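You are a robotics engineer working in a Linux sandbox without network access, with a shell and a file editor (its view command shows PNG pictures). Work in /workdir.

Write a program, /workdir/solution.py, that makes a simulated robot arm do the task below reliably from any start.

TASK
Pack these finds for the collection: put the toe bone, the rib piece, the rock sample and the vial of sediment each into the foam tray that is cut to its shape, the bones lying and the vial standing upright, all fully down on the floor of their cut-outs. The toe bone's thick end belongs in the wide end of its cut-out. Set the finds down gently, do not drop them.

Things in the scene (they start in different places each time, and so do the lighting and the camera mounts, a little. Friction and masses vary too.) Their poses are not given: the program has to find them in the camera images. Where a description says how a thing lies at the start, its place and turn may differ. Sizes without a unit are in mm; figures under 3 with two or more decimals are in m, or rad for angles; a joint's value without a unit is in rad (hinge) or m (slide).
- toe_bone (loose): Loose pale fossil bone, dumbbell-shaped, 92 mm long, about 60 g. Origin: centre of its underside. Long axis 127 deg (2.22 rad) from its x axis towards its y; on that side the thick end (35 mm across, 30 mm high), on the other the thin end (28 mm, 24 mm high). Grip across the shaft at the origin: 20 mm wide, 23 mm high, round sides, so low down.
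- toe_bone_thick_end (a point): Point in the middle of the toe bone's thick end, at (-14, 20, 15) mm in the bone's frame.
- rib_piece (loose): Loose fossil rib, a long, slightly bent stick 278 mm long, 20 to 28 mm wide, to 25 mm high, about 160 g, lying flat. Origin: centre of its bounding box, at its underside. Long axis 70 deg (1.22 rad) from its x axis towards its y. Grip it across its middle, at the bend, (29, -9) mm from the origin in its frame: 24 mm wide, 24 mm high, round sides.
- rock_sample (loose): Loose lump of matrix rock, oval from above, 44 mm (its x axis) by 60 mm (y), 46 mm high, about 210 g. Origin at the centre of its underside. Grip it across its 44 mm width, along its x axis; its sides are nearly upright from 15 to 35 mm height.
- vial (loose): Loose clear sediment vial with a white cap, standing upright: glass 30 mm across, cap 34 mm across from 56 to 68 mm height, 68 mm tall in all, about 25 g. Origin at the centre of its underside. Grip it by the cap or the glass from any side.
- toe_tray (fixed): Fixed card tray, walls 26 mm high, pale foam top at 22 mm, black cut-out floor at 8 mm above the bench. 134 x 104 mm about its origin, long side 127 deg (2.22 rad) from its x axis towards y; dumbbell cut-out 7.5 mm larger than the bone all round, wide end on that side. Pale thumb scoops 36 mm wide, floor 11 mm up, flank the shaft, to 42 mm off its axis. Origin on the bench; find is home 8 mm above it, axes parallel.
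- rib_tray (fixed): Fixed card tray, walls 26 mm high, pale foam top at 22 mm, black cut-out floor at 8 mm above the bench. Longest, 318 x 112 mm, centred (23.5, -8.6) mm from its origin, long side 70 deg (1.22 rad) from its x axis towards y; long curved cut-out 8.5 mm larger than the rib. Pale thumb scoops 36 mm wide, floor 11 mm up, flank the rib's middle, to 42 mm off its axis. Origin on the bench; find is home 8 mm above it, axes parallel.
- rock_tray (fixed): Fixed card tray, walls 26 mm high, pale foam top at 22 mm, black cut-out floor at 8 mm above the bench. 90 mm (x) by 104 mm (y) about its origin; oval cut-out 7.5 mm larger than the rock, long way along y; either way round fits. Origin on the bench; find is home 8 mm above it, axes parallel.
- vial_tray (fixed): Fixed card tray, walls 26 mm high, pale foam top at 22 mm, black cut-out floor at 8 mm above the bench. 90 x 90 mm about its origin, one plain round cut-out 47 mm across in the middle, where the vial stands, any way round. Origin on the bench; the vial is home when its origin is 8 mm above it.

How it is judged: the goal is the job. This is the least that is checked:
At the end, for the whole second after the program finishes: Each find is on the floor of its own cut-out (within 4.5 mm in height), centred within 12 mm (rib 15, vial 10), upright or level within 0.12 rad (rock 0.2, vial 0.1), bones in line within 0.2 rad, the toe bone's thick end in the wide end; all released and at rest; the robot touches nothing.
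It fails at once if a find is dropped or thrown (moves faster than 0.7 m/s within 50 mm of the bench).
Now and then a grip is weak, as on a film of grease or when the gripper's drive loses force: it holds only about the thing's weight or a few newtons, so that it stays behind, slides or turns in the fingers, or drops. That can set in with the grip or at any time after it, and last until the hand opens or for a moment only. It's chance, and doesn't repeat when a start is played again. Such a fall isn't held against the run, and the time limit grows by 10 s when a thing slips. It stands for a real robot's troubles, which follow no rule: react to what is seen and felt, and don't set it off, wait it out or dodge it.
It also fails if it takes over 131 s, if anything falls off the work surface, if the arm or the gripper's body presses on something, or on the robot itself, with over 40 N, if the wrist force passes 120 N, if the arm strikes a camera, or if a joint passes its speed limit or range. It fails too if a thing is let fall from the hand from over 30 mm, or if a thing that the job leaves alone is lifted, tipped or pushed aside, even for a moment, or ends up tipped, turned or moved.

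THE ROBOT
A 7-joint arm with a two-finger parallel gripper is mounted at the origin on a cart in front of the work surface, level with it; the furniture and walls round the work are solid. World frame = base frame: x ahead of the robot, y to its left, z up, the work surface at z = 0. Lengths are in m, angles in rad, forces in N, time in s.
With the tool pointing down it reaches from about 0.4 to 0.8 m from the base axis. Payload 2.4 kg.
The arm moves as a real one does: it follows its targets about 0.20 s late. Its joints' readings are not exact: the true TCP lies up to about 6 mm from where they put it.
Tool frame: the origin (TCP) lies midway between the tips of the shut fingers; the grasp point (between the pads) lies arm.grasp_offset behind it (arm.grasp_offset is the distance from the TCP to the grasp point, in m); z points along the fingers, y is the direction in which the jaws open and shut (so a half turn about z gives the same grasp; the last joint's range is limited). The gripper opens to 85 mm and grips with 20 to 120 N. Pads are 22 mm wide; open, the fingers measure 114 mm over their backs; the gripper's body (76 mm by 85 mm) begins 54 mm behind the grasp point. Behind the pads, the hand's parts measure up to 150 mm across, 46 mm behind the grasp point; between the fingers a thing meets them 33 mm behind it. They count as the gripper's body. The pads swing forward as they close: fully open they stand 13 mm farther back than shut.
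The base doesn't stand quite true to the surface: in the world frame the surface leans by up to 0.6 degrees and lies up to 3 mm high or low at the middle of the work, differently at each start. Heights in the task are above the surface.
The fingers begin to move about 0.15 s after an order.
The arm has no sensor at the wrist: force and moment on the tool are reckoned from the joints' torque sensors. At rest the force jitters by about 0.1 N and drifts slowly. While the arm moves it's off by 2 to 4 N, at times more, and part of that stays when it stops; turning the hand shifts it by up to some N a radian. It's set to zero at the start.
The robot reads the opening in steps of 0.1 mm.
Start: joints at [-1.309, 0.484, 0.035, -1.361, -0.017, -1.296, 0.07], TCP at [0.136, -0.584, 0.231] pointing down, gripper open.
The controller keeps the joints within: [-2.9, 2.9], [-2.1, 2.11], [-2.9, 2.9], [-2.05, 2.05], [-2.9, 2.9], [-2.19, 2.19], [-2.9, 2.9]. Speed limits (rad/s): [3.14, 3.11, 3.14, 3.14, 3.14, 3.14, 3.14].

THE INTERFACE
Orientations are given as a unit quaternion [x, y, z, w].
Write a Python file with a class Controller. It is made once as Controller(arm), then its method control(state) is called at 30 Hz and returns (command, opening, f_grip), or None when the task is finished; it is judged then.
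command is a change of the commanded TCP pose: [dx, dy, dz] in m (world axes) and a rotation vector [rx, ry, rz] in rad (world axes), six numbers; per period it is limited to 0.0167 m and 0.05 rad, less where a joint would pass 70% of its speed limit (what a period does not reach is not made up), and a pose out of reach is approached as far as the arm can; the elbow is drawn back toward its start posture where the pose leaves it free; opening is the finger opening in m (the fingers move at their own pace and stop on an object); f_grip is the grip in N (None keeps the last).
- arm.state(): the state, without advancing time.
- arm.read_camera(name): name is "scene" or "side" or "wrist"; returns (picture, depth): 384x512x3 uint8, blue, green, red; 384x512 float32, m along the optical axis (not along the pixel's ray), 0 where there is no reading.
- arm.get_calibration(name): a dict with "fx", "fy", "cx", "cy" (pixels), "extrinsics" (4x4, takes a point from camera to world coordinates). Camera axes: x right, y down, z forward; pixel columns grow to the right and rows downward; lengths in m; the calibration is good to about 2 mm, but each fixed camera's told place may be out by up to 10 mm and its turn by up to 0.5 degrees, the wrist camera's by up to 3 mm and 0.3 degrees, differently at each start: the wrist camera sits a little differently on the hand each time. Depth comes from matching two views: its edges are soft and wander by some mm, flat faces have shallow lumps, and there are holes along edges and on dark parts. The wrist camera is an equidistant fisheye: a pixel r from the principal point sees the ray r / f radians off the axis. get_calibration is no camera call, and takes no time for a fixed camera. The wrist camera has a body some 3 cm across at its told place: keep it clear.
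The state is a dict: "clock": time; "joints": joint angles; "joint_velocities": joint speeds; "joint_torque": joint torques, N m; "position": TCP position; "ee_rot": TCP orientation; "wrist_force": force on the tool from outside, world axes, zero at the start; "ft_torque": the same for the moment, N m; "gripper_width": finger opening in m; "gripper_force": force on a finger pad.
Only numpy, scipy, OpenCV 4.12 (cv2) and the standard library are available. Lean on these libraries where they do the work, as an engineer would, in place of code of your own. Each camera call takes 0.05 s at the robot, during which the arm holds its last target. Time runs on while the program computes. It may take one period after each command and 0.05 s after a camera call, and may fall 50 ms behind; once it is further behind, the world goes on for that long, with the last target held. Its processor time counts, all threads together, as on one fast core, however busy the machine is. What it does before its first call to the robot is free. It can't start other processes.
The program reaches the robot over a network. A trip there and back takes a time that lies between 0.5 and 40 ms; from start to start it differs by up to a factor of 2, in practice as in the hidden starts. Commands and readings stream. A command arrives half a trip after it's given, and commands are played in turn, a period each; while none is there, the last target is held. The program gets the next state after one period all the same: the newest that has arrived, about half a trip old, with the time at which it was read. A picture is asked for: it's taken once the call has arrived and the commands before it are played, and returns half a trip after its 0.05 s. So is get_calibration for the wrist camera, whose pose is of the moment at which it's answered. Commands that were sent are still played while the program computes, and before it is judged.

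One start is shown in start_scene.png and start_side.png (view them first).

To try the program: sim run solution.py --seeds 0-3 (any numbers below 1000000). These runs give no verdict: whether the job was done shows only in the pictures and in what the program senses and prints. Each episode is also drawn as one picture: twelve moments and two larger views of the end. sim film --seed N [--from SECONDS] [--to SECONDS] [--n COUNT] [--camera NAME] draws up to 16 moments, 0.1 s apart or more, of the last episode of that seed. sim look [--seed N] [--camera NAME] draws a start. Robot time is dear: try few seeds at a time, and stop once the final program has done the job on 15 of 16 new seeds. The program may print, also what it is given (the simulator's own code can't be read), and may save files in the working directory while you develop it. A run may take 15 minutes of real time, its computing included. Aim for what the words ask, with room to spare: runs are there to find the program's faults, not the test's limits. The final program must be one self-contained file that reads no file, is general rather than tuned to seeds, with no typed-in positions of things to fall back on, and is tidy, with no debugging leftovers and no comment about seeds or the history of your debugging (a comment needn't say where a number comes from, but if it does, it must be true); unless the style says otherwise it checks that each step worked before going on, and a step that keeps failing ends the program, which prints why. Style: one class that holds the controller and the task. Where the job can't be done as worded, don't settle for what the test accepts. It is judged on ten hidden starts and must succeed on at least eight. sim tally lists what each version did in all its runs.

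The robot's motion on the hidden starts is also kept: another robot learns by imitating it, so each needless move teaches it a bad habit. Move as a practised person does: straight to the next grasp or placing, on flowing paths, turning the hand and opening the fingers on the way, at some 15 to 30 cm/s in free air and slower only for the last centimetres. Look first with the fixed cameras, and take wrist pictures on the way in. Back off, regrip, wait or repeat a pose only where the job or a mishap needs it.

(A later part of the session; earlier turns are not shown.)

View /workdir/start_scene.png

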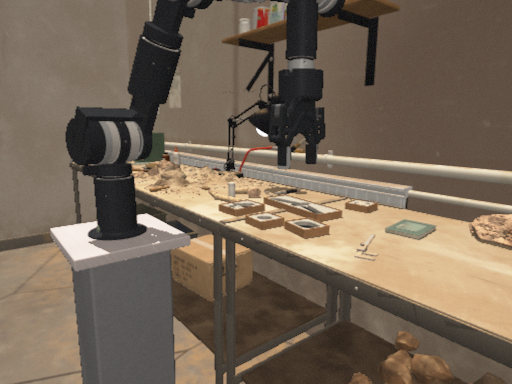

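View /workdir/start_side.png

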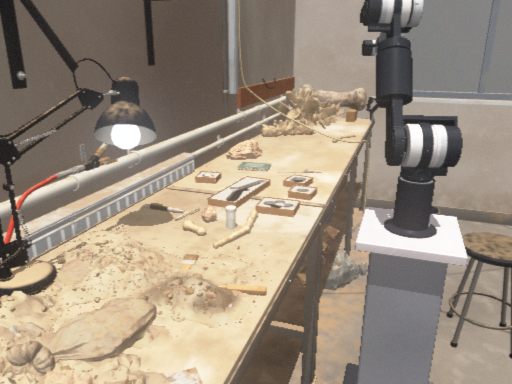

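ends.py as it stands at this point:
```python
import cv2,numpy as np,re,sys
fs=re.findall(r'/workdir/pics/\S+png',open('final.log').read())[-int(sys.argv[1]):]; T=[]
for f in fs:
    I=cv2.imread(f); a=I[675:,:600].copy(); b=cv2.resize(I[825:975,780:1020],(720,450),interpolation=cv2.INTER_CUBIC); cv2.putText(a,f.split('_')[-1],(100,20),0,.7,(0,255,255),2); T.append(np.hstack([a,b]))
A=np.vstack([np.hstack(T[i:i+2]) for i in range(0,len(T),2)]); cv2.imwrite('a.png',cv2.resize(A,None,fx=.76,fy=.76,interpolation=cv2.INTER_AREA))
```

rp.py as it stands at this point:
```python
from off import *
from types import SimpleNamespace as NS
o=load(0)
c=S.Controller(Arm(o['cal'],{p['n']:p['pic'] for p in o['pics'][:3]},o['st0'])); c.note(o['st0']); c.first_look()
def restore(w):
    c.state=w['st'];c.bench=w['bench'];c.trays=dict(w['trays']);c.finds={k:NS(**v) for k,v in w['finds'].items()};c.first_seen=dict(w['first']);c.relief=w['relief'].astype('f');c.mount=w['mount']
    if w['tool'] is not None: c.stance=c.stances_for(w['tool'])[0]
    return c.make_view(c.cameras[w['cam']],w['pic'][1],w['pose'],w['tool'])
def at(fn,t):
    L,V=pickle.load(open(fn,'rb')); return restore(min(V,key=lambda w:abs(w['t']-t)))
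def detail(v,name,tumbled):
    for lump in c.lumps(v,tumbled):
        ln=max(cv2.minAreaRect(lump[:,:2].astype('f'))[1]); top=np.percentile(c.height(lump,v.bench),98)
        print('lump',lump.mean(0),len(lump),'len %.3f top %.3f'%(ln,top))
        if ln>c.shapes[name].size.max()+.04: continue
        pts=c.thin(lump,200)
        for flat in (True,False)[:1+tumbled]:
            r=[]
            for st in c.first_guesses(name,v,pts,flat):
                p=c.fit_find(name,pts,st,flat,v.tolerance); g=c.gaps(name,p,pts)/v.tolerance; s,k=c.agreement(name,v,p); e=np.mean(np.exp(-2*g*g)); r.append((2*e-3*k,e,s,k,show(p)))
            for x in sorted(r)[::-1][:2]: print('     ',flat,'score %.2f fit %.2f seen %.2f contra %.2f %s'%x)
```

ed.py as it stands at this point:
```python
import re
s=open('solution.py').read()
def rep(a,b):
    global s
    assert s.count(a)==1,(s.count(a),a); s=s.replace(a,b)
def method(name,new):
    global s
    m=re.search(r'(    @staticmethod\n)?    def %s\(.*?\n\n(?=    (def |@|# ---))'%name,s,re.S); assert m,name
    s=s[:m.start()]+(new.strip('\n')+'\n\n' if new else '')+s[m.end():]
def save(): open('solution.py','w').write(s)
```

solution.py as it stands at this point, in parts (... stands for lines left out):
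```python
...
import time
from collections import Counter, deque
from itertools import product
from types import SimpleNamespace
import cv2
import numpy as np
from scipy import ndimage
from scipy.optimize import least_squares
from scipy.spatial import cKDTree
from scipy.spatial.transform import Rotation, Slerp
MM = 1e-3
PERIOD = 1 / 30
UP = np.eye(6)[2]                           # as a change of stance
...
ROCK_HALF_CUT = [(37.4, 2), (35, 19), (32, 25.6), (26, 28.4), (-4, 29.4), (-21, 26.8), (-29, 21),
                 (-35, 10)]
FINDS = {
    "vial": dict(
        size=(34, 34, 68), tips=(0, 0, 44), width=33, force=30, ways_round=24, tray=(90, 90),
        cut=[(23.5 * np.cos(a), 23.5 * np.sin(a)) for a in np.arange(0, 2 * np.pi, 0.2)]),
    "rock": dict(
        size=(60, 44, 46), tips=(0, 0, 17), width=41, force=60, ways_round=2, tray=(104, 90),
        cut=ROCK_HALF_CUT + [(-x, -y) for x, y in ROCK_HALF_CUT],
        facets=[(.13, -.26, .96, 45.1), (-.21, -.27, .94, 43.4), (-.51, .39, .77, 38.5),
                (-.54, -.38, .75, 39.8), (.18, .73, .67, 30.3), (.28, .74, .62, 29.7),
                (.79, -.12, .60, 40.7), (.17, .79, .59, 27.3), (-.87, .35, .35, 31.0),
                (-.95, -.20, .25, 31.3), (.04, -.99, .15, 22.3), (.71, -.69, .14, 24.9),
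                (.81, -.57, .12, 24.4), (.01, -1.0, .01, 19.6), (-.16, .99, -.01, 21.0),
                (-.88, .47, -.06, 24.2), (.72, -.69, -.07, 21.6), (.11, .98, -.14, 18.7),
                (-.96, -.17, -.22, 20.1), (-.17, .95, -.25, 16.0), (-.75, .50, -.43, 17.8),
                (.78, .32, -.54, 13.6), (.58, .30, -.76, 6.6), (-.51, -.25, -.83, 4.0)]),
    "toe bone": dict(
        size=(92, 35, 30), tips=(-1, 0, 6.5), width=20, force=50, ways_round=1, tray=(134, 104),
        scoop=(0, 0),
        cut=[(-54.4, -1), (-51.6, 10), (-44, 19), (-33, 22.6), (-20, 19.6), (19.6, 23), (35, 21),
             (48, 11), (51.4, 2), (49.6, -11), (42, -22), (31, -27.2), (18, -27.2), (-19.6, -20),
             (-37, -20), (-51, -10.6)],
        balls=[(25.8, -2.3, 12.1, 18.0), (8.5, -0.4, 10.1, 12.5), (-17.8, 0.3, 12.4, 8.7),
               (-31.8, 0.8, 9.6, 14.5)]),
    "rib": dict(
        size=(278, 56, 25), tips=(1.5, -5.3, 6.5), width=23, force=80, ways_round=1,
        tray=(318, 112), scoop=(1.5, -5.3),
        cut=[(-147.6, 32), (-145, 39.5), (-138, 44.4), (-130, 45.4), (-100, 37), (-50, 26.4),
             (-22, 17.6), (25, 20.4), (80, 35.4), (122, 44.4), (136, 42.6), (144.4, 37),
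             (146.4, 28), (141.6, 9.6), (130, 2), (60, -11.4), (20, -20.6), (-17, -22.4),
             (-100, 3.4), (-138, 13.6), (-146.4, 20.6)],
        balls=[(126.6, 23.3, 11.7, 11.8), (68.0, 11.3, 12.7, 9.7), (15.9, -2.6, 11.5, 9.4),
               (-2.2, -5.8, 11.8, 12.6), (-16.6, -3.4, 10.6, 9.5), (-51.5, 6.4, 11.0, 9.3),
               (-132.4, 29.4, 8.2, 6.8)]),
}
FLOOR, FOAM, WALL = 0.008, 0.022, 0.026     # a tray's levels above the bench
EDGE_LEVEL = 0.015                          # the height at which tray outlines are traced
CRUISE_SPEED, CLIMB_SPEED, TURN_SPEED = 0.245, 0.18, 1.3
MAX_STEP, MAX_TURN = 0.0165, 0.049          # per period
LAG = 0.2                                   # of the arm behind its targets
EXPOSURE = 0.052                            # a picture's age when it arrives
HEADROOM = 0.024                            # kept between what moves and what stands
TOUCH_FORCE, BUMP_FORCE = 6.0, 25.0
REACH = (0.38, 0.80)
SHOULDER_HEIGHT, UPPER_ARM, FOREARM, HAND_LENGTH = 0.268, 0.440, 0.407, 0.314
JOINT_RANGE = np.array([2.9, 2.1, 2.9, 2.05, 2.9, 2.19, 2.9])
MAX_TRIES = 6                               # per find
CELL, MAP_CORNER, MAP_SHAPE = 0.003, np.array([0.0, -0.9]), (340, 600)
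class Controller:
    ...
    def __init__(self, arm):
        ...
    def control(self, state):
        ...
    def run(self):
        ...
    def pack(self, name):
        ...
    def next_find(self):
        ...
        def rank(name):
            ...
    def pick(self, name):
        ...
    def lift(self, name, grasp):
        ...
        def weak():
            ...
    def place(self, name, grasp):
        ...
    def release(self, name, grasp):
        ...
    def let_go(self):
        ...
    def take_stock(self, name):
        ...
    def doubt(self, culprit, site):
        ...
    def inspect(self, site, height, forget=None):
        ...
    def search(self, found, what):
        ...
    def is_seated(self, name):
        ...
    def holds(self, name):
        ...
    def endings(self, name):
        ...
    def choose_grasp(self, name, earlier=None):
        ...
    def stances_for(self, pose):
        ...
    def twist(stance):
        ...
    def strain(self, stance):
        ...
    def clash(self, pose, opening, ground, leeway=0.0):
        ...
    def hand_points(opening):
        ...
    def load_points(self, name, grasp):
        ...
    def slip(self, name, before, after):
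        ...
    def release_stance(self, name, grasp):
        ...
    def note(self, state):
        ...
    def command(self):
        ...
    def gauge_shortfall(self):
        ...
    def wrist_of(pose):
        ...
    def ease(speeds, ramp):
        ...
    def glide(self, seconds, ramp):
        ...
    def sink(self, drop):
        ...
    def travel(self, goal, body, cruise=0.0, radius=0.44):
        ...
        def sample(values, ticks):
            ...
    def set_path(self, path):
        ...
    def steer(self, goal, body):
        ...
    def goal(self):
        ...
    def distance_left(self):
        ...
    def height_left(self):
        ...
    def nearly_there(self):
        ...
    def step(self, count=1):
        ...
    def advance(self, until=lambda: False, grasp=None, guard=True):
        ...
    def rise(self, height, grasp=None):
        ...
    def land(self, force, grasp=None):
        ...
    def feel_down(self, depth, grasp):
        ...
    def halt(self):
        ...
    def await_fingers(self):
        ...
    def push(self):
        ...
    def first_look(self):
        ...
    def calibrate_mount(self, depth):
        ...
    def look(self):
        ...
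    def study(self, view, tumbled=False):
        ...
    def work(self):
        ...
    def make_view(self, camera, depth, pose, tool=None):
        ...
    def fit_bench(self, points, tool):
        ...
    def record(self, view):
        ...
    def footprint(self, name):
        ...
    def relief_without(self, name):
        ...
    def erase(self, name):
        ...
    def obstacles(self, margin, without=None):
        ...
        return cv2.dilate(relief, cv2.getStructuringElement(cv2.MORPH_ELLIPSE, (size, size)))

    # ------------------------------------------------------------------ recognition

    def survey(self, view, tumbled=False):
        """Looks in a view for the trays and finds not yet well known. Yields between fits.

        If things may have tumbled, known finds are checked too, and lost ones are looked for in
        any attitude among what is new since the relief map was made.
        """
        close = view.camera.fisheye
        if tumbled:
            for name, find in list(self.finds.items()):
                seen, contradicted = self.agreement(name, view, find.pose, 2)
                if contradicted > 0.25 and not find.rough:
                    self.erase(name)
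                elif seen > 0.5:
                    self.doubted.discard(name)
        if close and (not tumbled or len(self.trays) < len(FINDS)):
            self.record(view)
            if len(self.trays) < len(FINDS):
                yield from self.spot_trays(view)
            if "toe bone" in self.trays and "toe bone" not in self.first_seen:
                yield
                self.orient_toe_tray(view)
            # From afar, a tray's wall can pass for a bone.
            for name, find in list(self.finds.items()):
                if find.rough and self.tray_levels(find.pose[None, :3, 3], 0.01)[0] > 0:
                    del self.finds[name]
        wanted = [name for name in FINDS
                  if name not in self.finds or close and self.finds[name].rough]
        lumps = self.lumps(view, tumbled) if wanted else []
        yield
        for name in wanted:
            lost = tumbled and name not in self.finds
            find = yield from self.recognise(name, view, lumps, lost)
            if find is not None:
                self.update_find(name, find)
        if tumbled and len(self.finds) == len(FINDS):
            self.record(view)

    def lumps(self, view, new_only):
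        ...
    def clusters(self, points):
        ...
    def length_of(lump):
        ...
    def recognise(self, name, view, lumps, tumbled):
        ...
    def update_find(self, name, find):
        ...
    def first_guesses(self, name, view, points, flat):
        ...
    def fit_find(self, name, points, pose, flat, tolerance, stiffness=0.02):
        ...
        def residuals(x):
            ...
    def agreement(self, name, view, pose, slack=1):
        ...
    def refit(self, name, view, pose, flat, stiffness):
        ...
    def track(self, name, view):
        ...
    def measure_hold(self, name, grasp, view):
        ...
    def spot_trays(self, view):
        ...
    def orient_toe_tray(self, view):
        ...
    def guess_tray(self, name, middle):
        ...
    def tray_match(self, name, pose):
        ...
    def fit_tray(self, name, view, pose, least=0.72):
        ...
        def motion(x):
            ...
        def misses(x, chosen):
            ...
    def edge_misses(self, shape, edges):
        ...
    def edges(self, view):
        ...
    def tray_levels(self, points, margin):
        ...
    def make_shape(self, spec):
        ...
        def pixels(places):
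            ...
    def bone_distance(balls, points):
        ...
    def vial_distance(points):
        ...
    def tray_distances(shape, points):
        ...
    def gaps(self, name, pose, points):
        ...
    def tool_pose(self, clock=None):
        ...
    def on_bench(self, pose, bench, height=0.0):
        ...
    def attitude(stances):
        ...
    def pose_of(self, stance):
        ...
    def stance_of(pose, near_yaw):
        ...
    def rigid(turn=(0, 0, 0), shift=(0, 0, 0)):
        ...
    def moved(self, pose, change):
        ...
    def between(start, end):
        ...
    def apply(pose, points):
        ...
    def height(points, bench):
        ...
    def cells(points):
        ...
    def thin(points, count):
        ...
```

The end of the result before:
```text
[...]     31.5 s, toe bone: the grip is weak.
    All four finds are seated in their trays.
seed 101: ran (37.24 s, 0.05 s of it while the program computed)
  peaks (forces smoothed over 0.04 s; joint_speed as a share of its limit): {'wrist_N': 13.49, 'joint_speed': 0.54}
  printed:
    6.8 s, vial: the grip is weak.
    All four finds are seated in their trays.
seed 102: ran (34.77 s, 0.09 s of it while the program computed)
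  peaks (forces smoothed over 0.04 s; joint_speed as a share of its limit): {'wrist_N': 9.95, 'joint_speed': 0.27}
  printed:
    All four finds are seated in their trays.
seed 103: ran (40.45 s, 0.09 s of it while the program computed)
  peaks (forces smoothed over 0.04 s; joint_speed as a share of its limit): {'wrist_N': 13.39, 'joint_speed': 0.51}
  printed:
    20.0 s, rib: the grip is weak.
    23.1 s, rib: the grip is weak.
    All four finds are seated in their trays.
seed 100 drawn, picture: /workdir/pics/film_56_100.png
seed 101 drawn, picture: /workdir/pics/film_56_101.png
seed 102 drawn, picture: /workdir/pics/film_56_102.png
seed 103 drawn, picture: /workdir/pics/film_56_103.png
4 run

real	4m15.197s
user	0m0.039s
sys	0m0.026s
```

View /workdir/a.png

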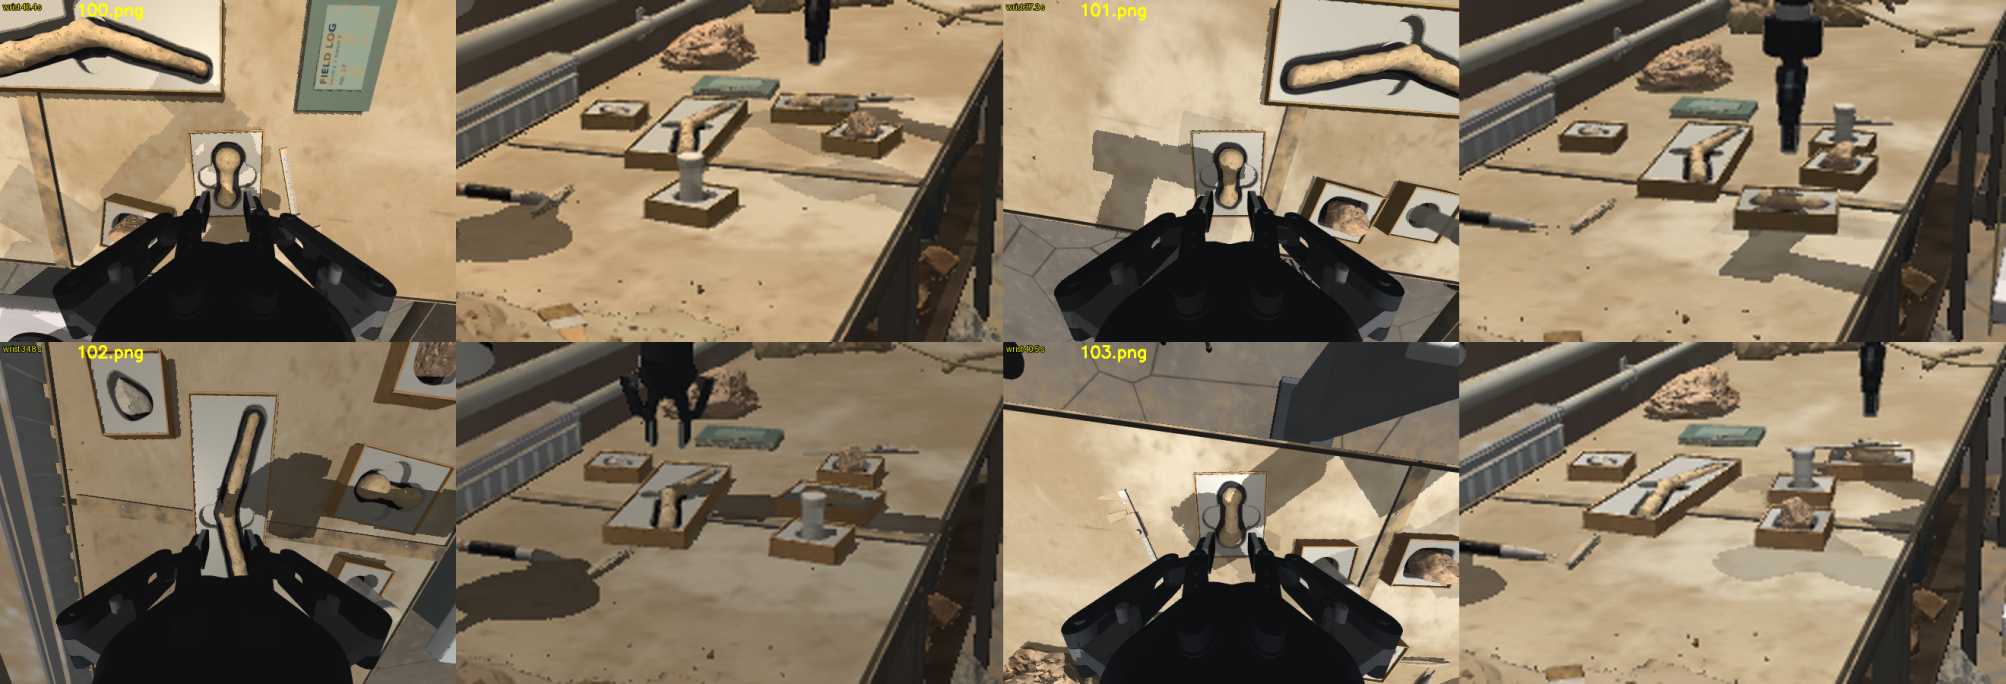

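```bash
cd /workdir; sim film --seed 100 --from 26.6 --to 34.1 --n 16 --camera wrist | tee f.txt; cp $(grep -o '/workdir/\S*png' f.txt) b.png
```

View /workdir/b.png

```text
picture: /workdir/pics/part_0_100.png
```

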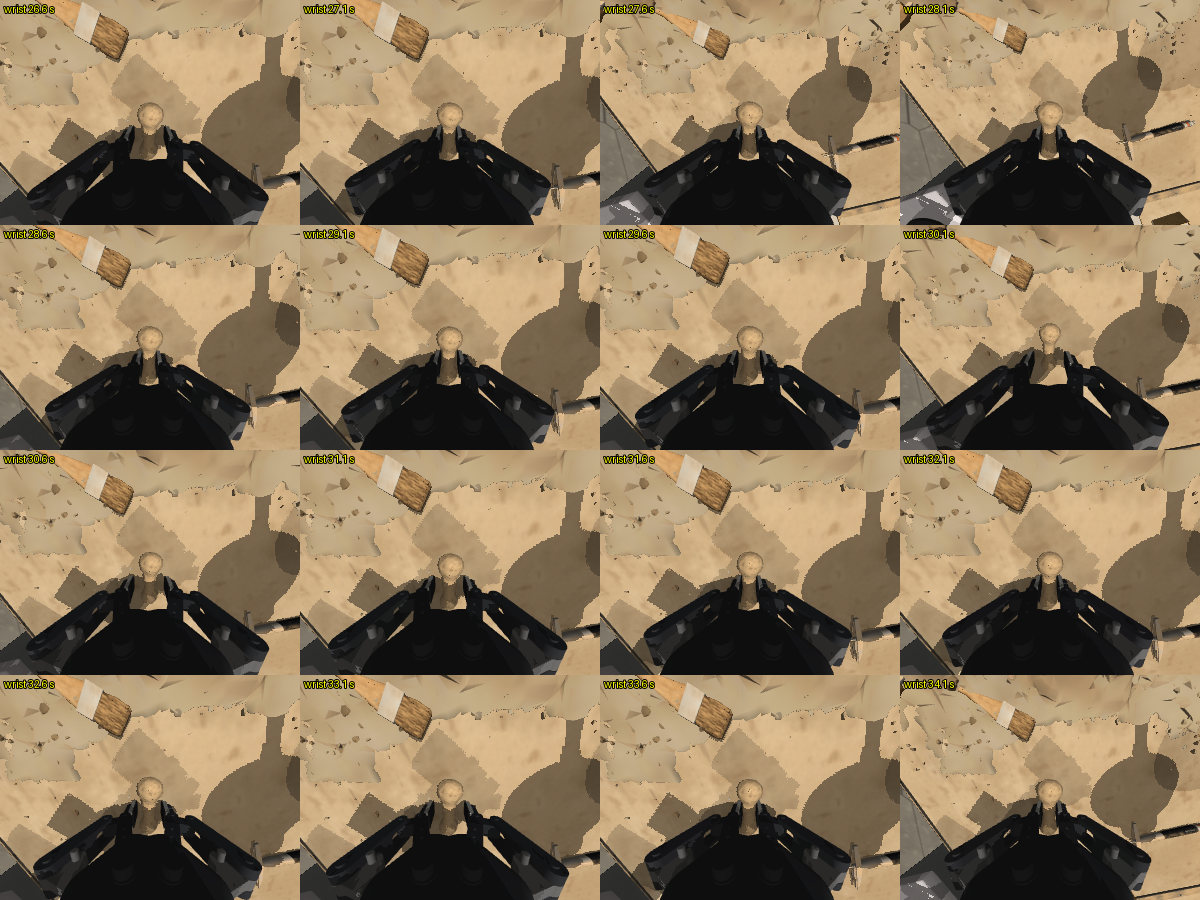

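```bash
cd /workdir; sim run solution.py --seeds 104-109 | tee -a final.log | grep -v drawn; python3 ends.py 6
```

View /workdir/a.png

```text
seed 104: ran (34.73 s, 0.13 s of it while the program computed)
  peaks (forces smoothed over 0.04 s; joint_speed as a share of its limit): {'wrist_N': 10.29, 'joint_speed': 0.45}
  printed:
    All four finds are seated in their trays.
seed 105: ran (35.58 s, 0.07 s of it while the program computed)
  peaks (forces smoothed over 0.04 s; joint_speed as a share of its limit): {'wrist_N': 8.86, 'joint_speed': 0.31}
  printed:
    All four finds are seated in their trays.
seed 106: ran (34.28 s, 0.07 s of it while the program computed)
  peaks (forces smoothed over 0.04 s; joint_speed as a share of its limit): {'wrist_N': 13.72, 'joint_speed': 0.28}
  printed:
    All four finds are seated in their trays.
seed 107: ran (33.62 s, 0.07 s of it while the program computed)
  peaks (forces smoothed over 0.04 s; joint_speed as a share of its limit): {'wrist_N': 16.49, 'joint_speed': 0.4}
  printed:
    All four finds are seated in their trays.
seed 108: ran (36.36 s, 0.06 s of it while the program computed)
  peaks (forces smoothed over 0.04 s; joint_speed as a share of its limit): {'wrist_N': 15.17, 'joint_speed': 0.5}
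  printed:
    All four finds are seated in their trays.
seed 109: ran (35.32 s, 0.1 s of it while the program computed)
  peaks (forces smoothed over 0.04 s; joint_speed as a share of its limit): {'wrist_N': 16.53, 'joint_speed': 0.27}
  printed:
    6.1 s, vial: the grip is weak.
    All four finds are seated in their trays.
6 run
```

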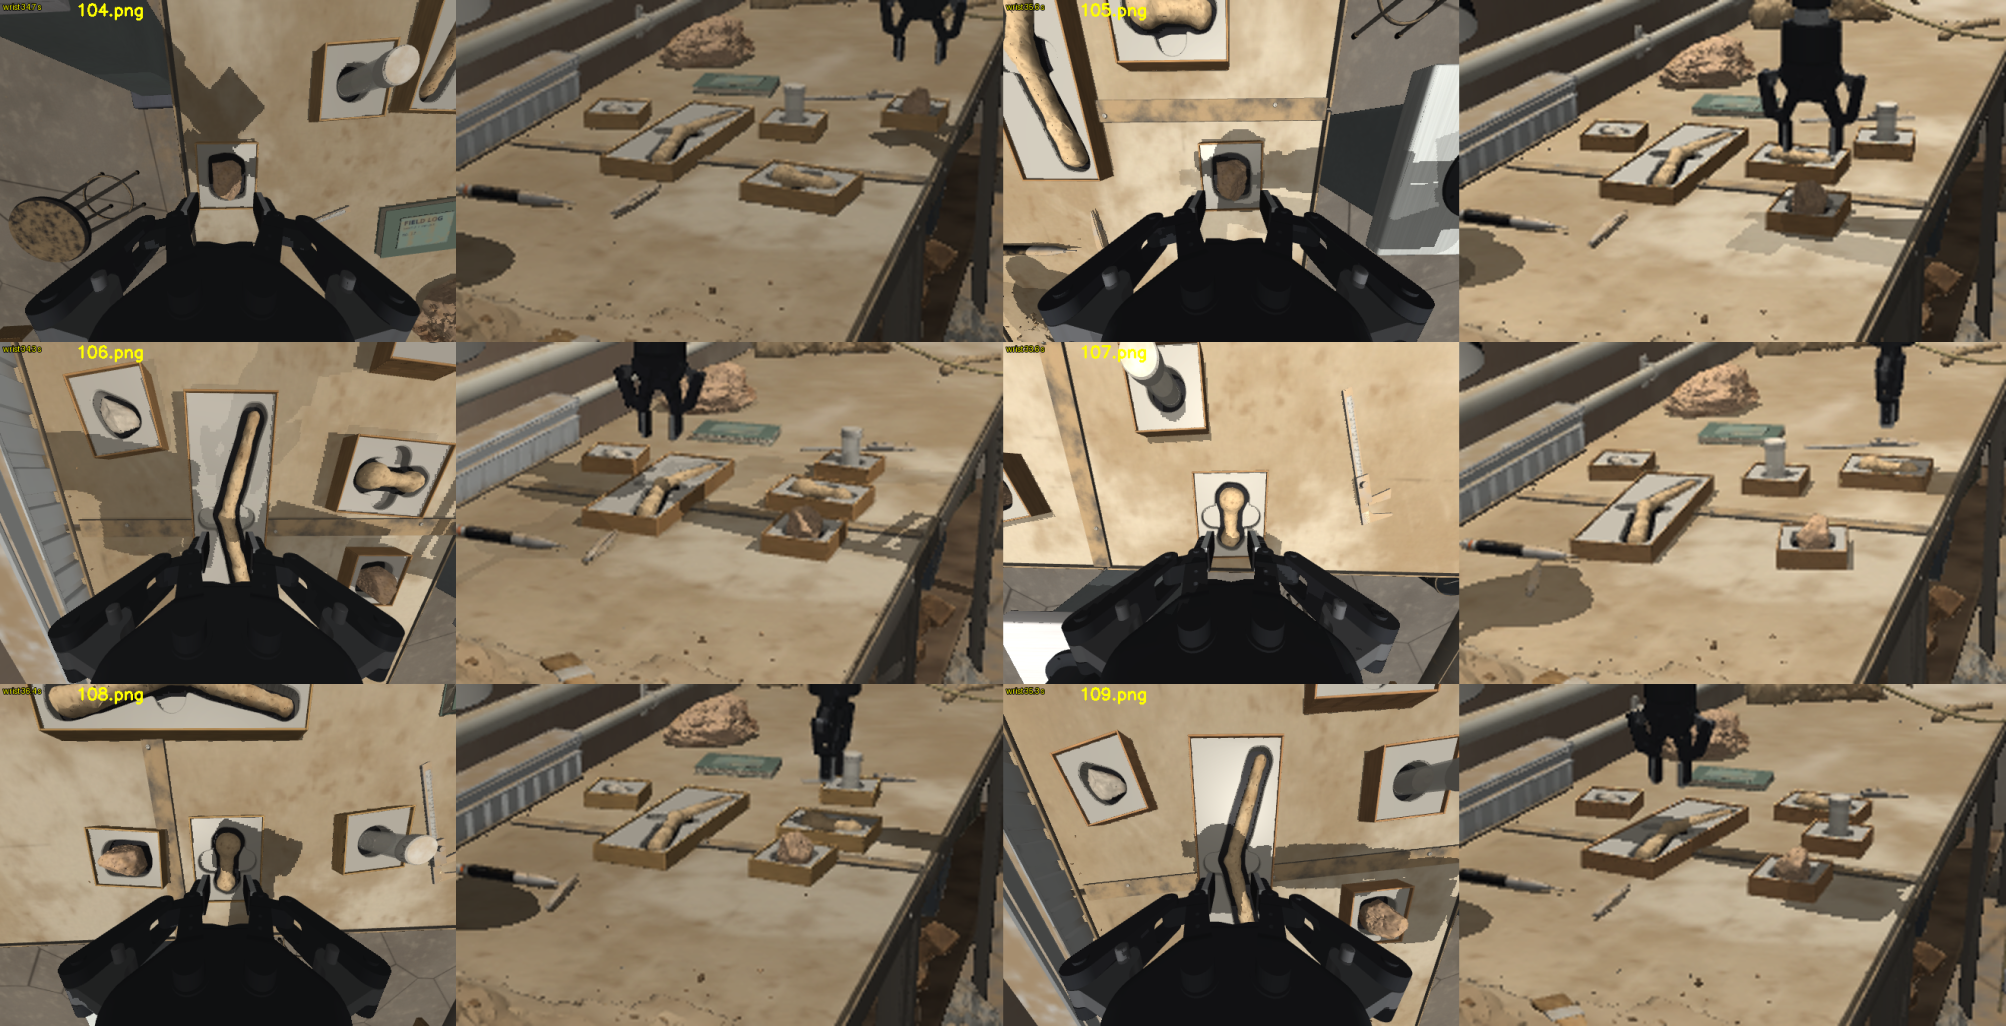

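```bash
cd /workdir; sim run solution.py --seeds 110-115 | tee -a final.log | grep -v drawn; python3 ends.py 6; sim tally | tail -8
```

View /workdir/a.png

```text
seed 110: ran (40.97 s, 0.14 s of it while the program computed)
  peaks (forces smoothed over 0.04 s; joint_speed as a share of its limit): {'wrist_N': 21.52, 'joint_speed': 0.56}
  printed:
    24.2 s, rib: it is slipping in the fingers.
    All four finds are seated in their trays.
seed 111: ran (34.98 s)
  peaks (forces smoothed over 0.04 s; joint_speed as a share of its limit): {'wrist_N': 13.48, 'joint_speed': 0.46}
  printed:
    All four finds are seated in their trays.
seed 112: ran (34.44 s, 0.12 s of it while the program computed)
  peaks (forces smoothed over 0.04 s; joint_speed as a share of its limit): {'wrist_N': 14.71, 'joint_speed': 0.33}
  printed:
    All four finds are seated in their trays.
seed 113: ran (36.47 s, 0.05 s of it while the program computed)
  peaks (forces smoothed over 0.04 s; joint_speed as a share of its limit): {'wrist_N': 9.58, 'joint_speed': 0.21}
  printed:
    28.6 s, rib: the grip is weak.
    All four finds are seated in their trays.
seed 114: ran (36.93 s, 0.06 s of it while the program computed)
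  peaks (forces smoothed over 0.04 s; joint_speed as a share of its limit): {'wrist_N': 16.71, 'joint_speed': 0.27}
  printed:
    Giving up: the toe bone is nowhere to be seen.
seed 115: ran (34.58 s, 0.07 s of it while the program computed)
  peaks (forces smoothed over 0.04 s; joint_speed as a share of its limit): {'wrist_N': 13.22, 'joint_speed': 0.33}
  printed:
    All four finds are seated in their trays.
6 run
version 5, dev.py: 4 runs, on seeds 3-6; peak wrist force 14 N, highest fall 0 mm, largest shift of a thing to be left alone 0 mm
version 6, dev.py: 3 runs, on seeds 7-9; peak wrist force 35 N, highest fall 41 mm, largest shift of a thing to be left alone 0 mm
version 7, dev.py: 2 runs, on seeds 2,8; peak wrist force 1 N, highest fall 0 mm, largest shift of a thing to be left alone 0 mm
version 8, dev.py: 20 runs, on seeds 20-39; peak wrist force 0 N, highest fall 0 mm, largest shift of a thing to be left alone 0 mm
version 9, dev.py: 4 runs, on seeds 20,27,32,35; peak wrist force 15 N, highest fall 0 mm, largest shift of a thing to be left alone 0 mm
version 10, dev.py: 3 runs, on seeds 7-9; peak wrist force 1 N, highest fall 0 mm, largest shift of a thing to be left alone 0 mm
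version 11, dev.py: 3 runs, on seeds 7-9; peak wrist force 19 N, highest fall 43 mm, largest shift of a thing to be left alone 0 mm
version 12, solution.py as it stands: 16 runs, on seeds 100-115; peak wrist force 22 N, highest fall 0 mm, largest shift of a thing to be left alone 0 mm
```

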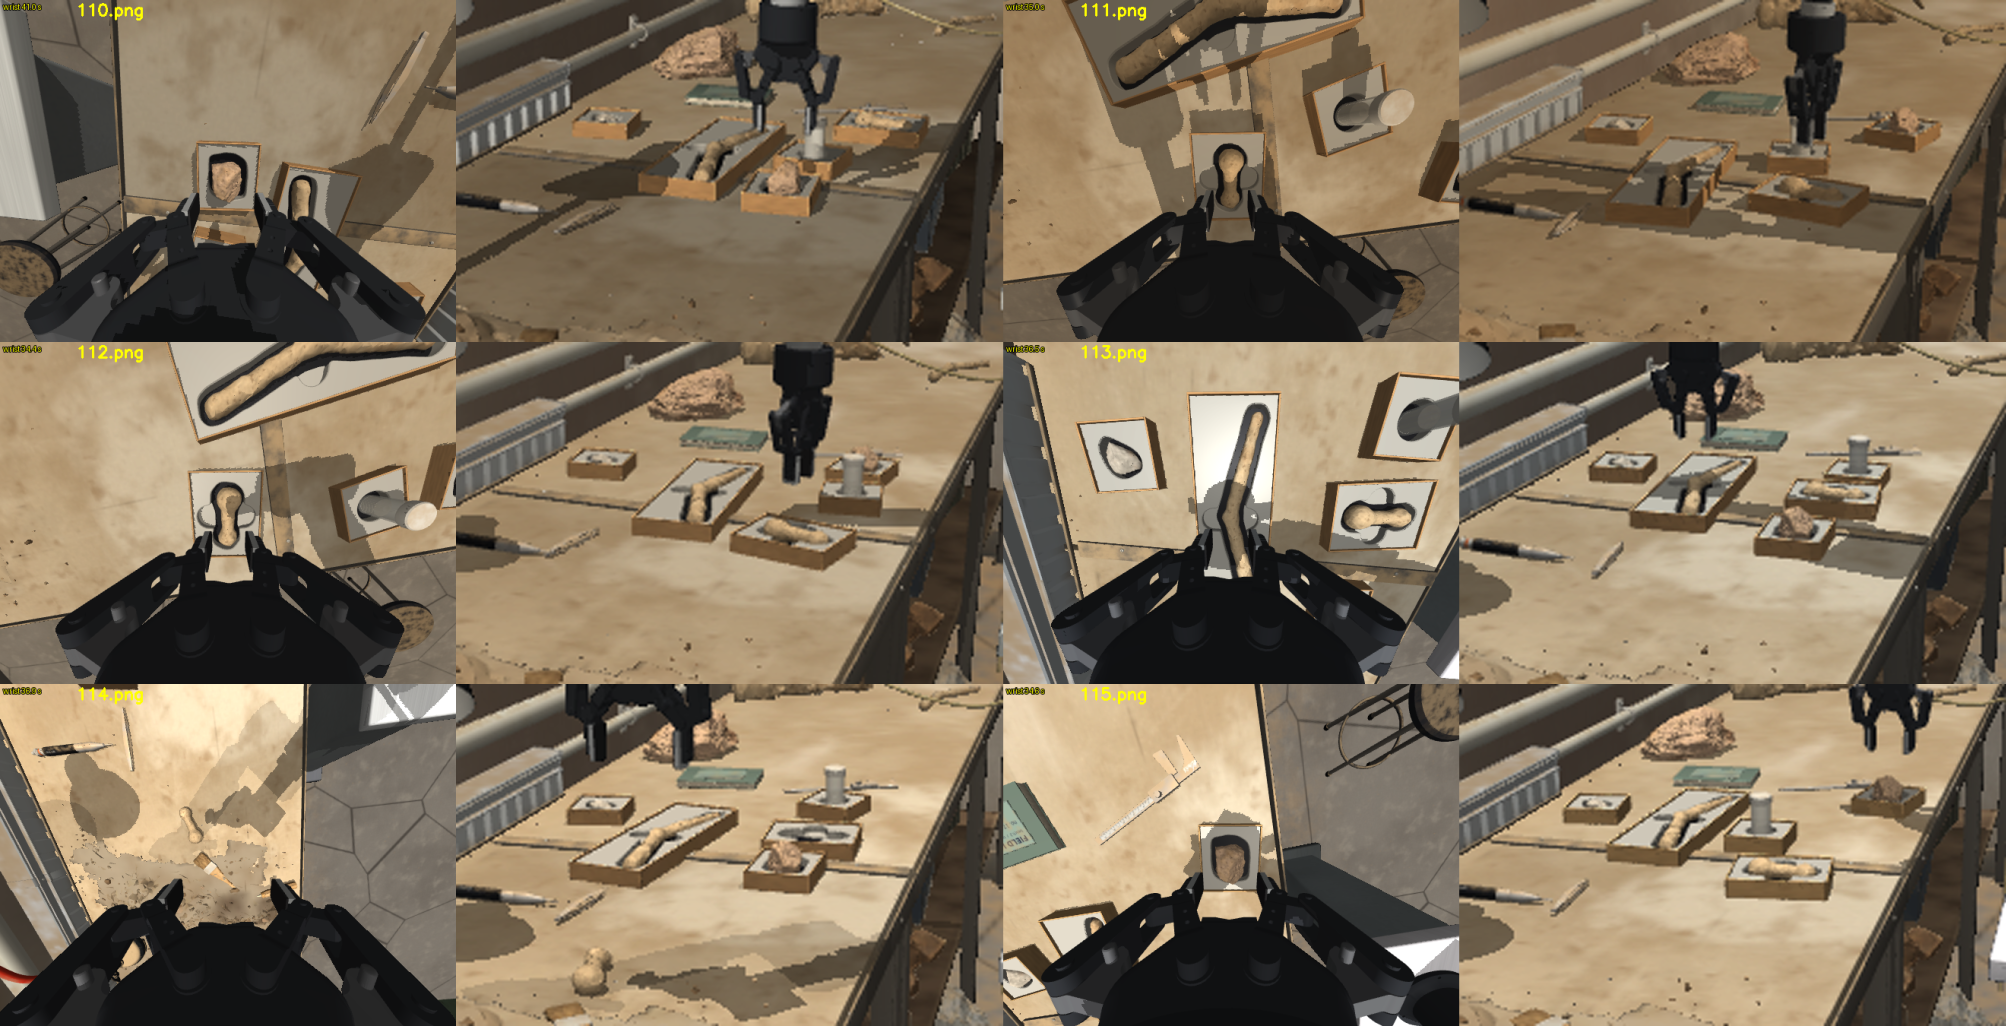

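```bash
cd /workdir; cp solution.py d/v12.py; cat > t1.py <<'E'
from rp import *
print('mapped but unrecognised:')
for f,n in (('d/r_829385969.pkl','toe bone'),('d/r_815416977.pkl','toe bone'),('d/r_151013850.pkl','toe bone'),('d/r_151013850.pkl','rib'),('d/r_829357030.pkl','rock')):
    L,V=pickle.load(open(f,'rb')); j=next(i for i,w in enumerate(V) if n in w['finds'] and not w['finds'][n]['rough'])
    v=restore(V[j-1]); c.trays=dict(V[-1]['trays']); c.record(v); c.finds.pop(n,None); deque(c.survey(v,True)); print(' ',n,show(c.finds[n].pose) if n in c.finds else 'MISSED')
print('fallen:')
for k,t in ((7,10.5),(7,24.4),(7,37.8),(8,9),(8,22.9),(9,12.3),(9,18.5)):
    v=at('d/i%d.pkl'%k,t); b=set(c.finds); deque(c.survey(v,True)); print(' ',{n:show(f.pose) for n,f in c.finds.items() if n not in b})
E
echo BEFORE; python3 t1.py; cat > e10.py <<'E'
from ed import *
rep("self.lumps(view, tumbled) if wanted else []","self.lumps(view, new_only=False) if wanted else []")
rep('''            lost = tumbled and name not in self.finds
            find = yield from self.recognise(name, view, lumps, lost)
''','''            find = None
            if tumbled and name not in self.finds:
                find = yield from self.recognise(name, view, self.lumps(view, new_only=True), True)
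            if find is None:
                find = yield from self.recognise(name, view, lumps, False)
''')
rep('''lost ones are looked for in
        any attitude''','''lost ones are first looked
        for in any attitude''')
save()
E
python3 e10.py; echo AFTER; python3 t1.py; diff d/v12.py solution.py
```

```text
BEFORE
mapped but unrecognised:
  toe bone MISSED
  toe bone MISSED
  toe bone MISSED
  rib MISSED
  rock MISSED
fallen:
  {'vial': '(467 -194 18.5 y-1.75 t1.19)'}
  {'toe bone': '(533 -136 1.8 y0.45 t0.06)'}
  {'rib': '(543 38 -0.9 y0.34 t0.01)'}
  {'vial': '(522 78 13.3 y-2.46 t1.53)'}
  {'rock': '(562 -30 23.0 y-2.43 t0.93)'}
  {}
  {'vial': '(597 269 11.5 y-3.14 t1.60)', 'toe bone': '(490 -95 2.1 y-1.69 t0.07)'}
AFTER
mapped but unrecognised:
  toe bone (563 415 0.2 y-1.38 t0.01)
  toe bone (373 365 -4.3 y-0.81 t0.01)
  toe bone (638 255 -2.5 y1.32 t0.01)
  rib (520 234 -1.7 y2.65 t0.01)
  rock (597 360 0.9 y-1.37 t0.00)
fallen:
  {'vial': '(467 -194 18.5 y-1.75 t1.19)'}
  {'toe bone': '(533 -136 1.8 y0.45 t0.06)'}
  {'rib': '(543 38 -0.9 y0.34 t0.01)'}
  {'vial': '(522 78 13.3 y-2.46 t1.53)'}
  {'rock': '(562 -30 23.0 y-2.43 t0.93)'}
  {}
  {'vial': '(597 269 11.5 y-3.14 t1.60)', 'toe bone': '(490 -95 2.1 y-1.69 t0.07)'}
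869,870c869,870
<         If things may have tumbled, known finds are checked too, and lost ones are looked for in
<         any attitude among what is new since the relief map was made.
---
>         If things may have tumbled, known finds are checked too, and lost ones are first looked
>         for in any attitude among what is new since the relief map was made.
893c893
<         lumps = self.lumps(view, tumbled) if wanted else []
---
>         lumps = self.lumps(view, new_only=False) if wanted else []
896,897c896,900
<             lost = tumbled and name not in self.finds
<             find = yield from self.recognise(name, view, lumps, lost)
---
>             find = None
>             if tumbled and name not in self.finds:
>                 find = yield from self.recognise(name, view, self.lumps(view, new_only=True), True)
>             if find is None:
>                 find = yield from self.recognise(name, view, lumps, False)
```

```bash
cd /workdir; sim run solution.py --seeds 114 | tee -a final.log; cp $(grep -o '/workdir/pics/\S*png' final.log | tail -1) a.png; sim tally | tail -2; grep -n -i -E "seed|pickle|open\(|debug" solution.py; mkdir -p dev_tools; for f in *.py *.sh; do [ $f = solution.py ] || mv $f dev_tools/; done; ls
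```

View /workdir/a.png

```text
seed 114: ran (43.18 s, 0.06 s of it while the program computed)
  peaks (forces smoothed over 0.04 s; joint_speed as a share of its limit): {'wrist_N': 16.71, 'joint_speed': 0.27}
  printed:
    All four finds are seated in their trays.
seed 114 drawn, picture: /workdir/pics/film_69_114.png
1 run
version 12, solution.py: 16 runs, on seeds 100-115; peak wrist force 22 N, highest fall 0 mm, largest shift of a thing to be left alone 0 mm
version 13, solution.py as it stands: 1 runs, on seeds 114; peak wrist force 17 N, highest fall 0 mm, largest shift of a thing to be left alone 0 mm
a.png
b.png
c.png
d
dev_tools
f.txt
final.log
pics
runs.log
solution.py
start_scene.png
start_side.png
```

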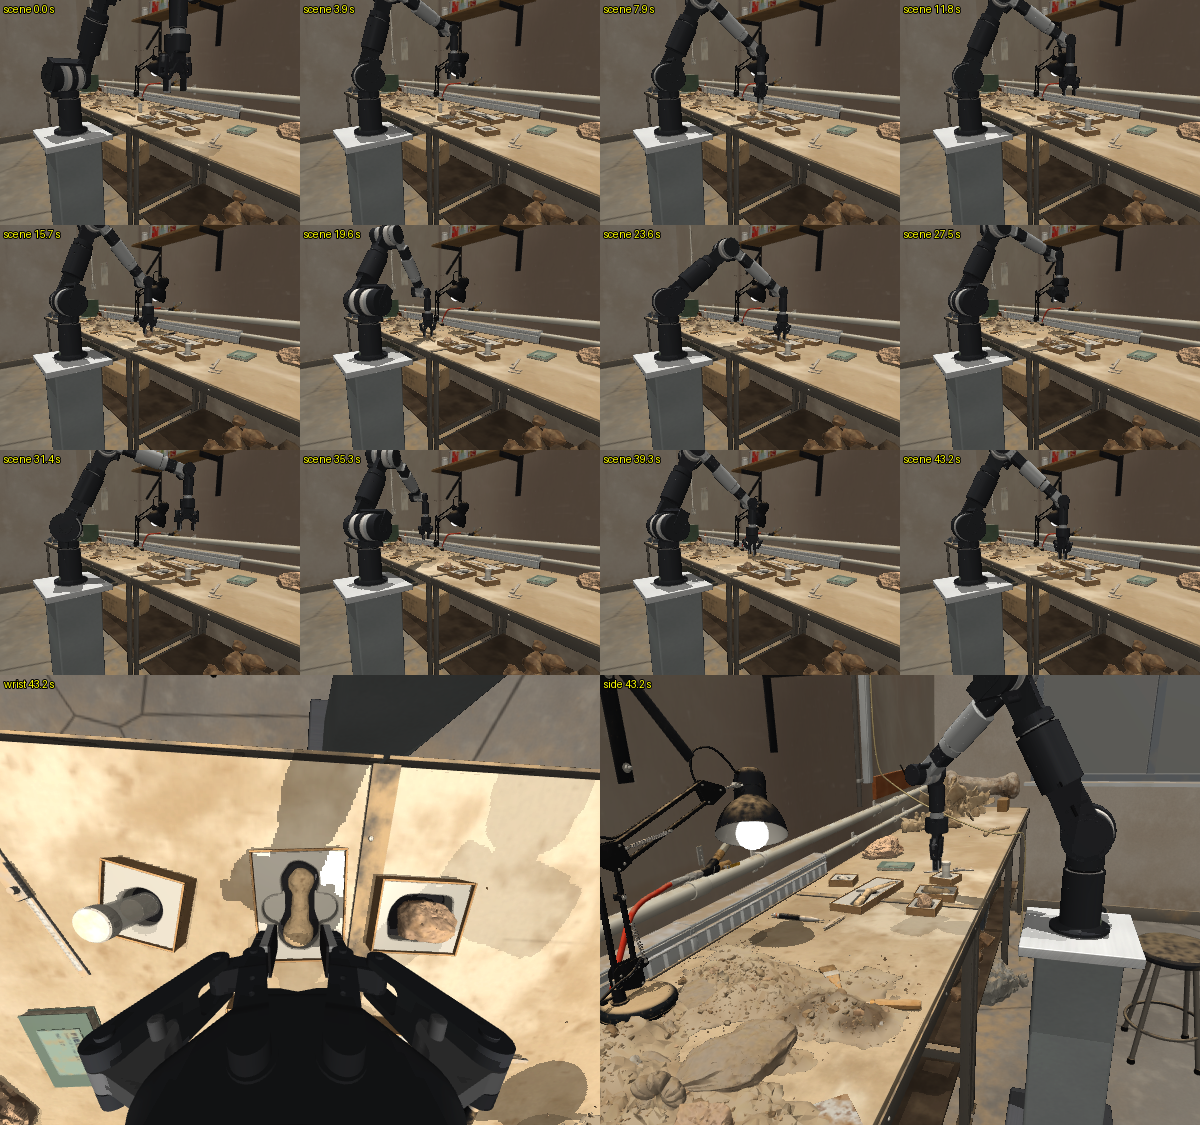

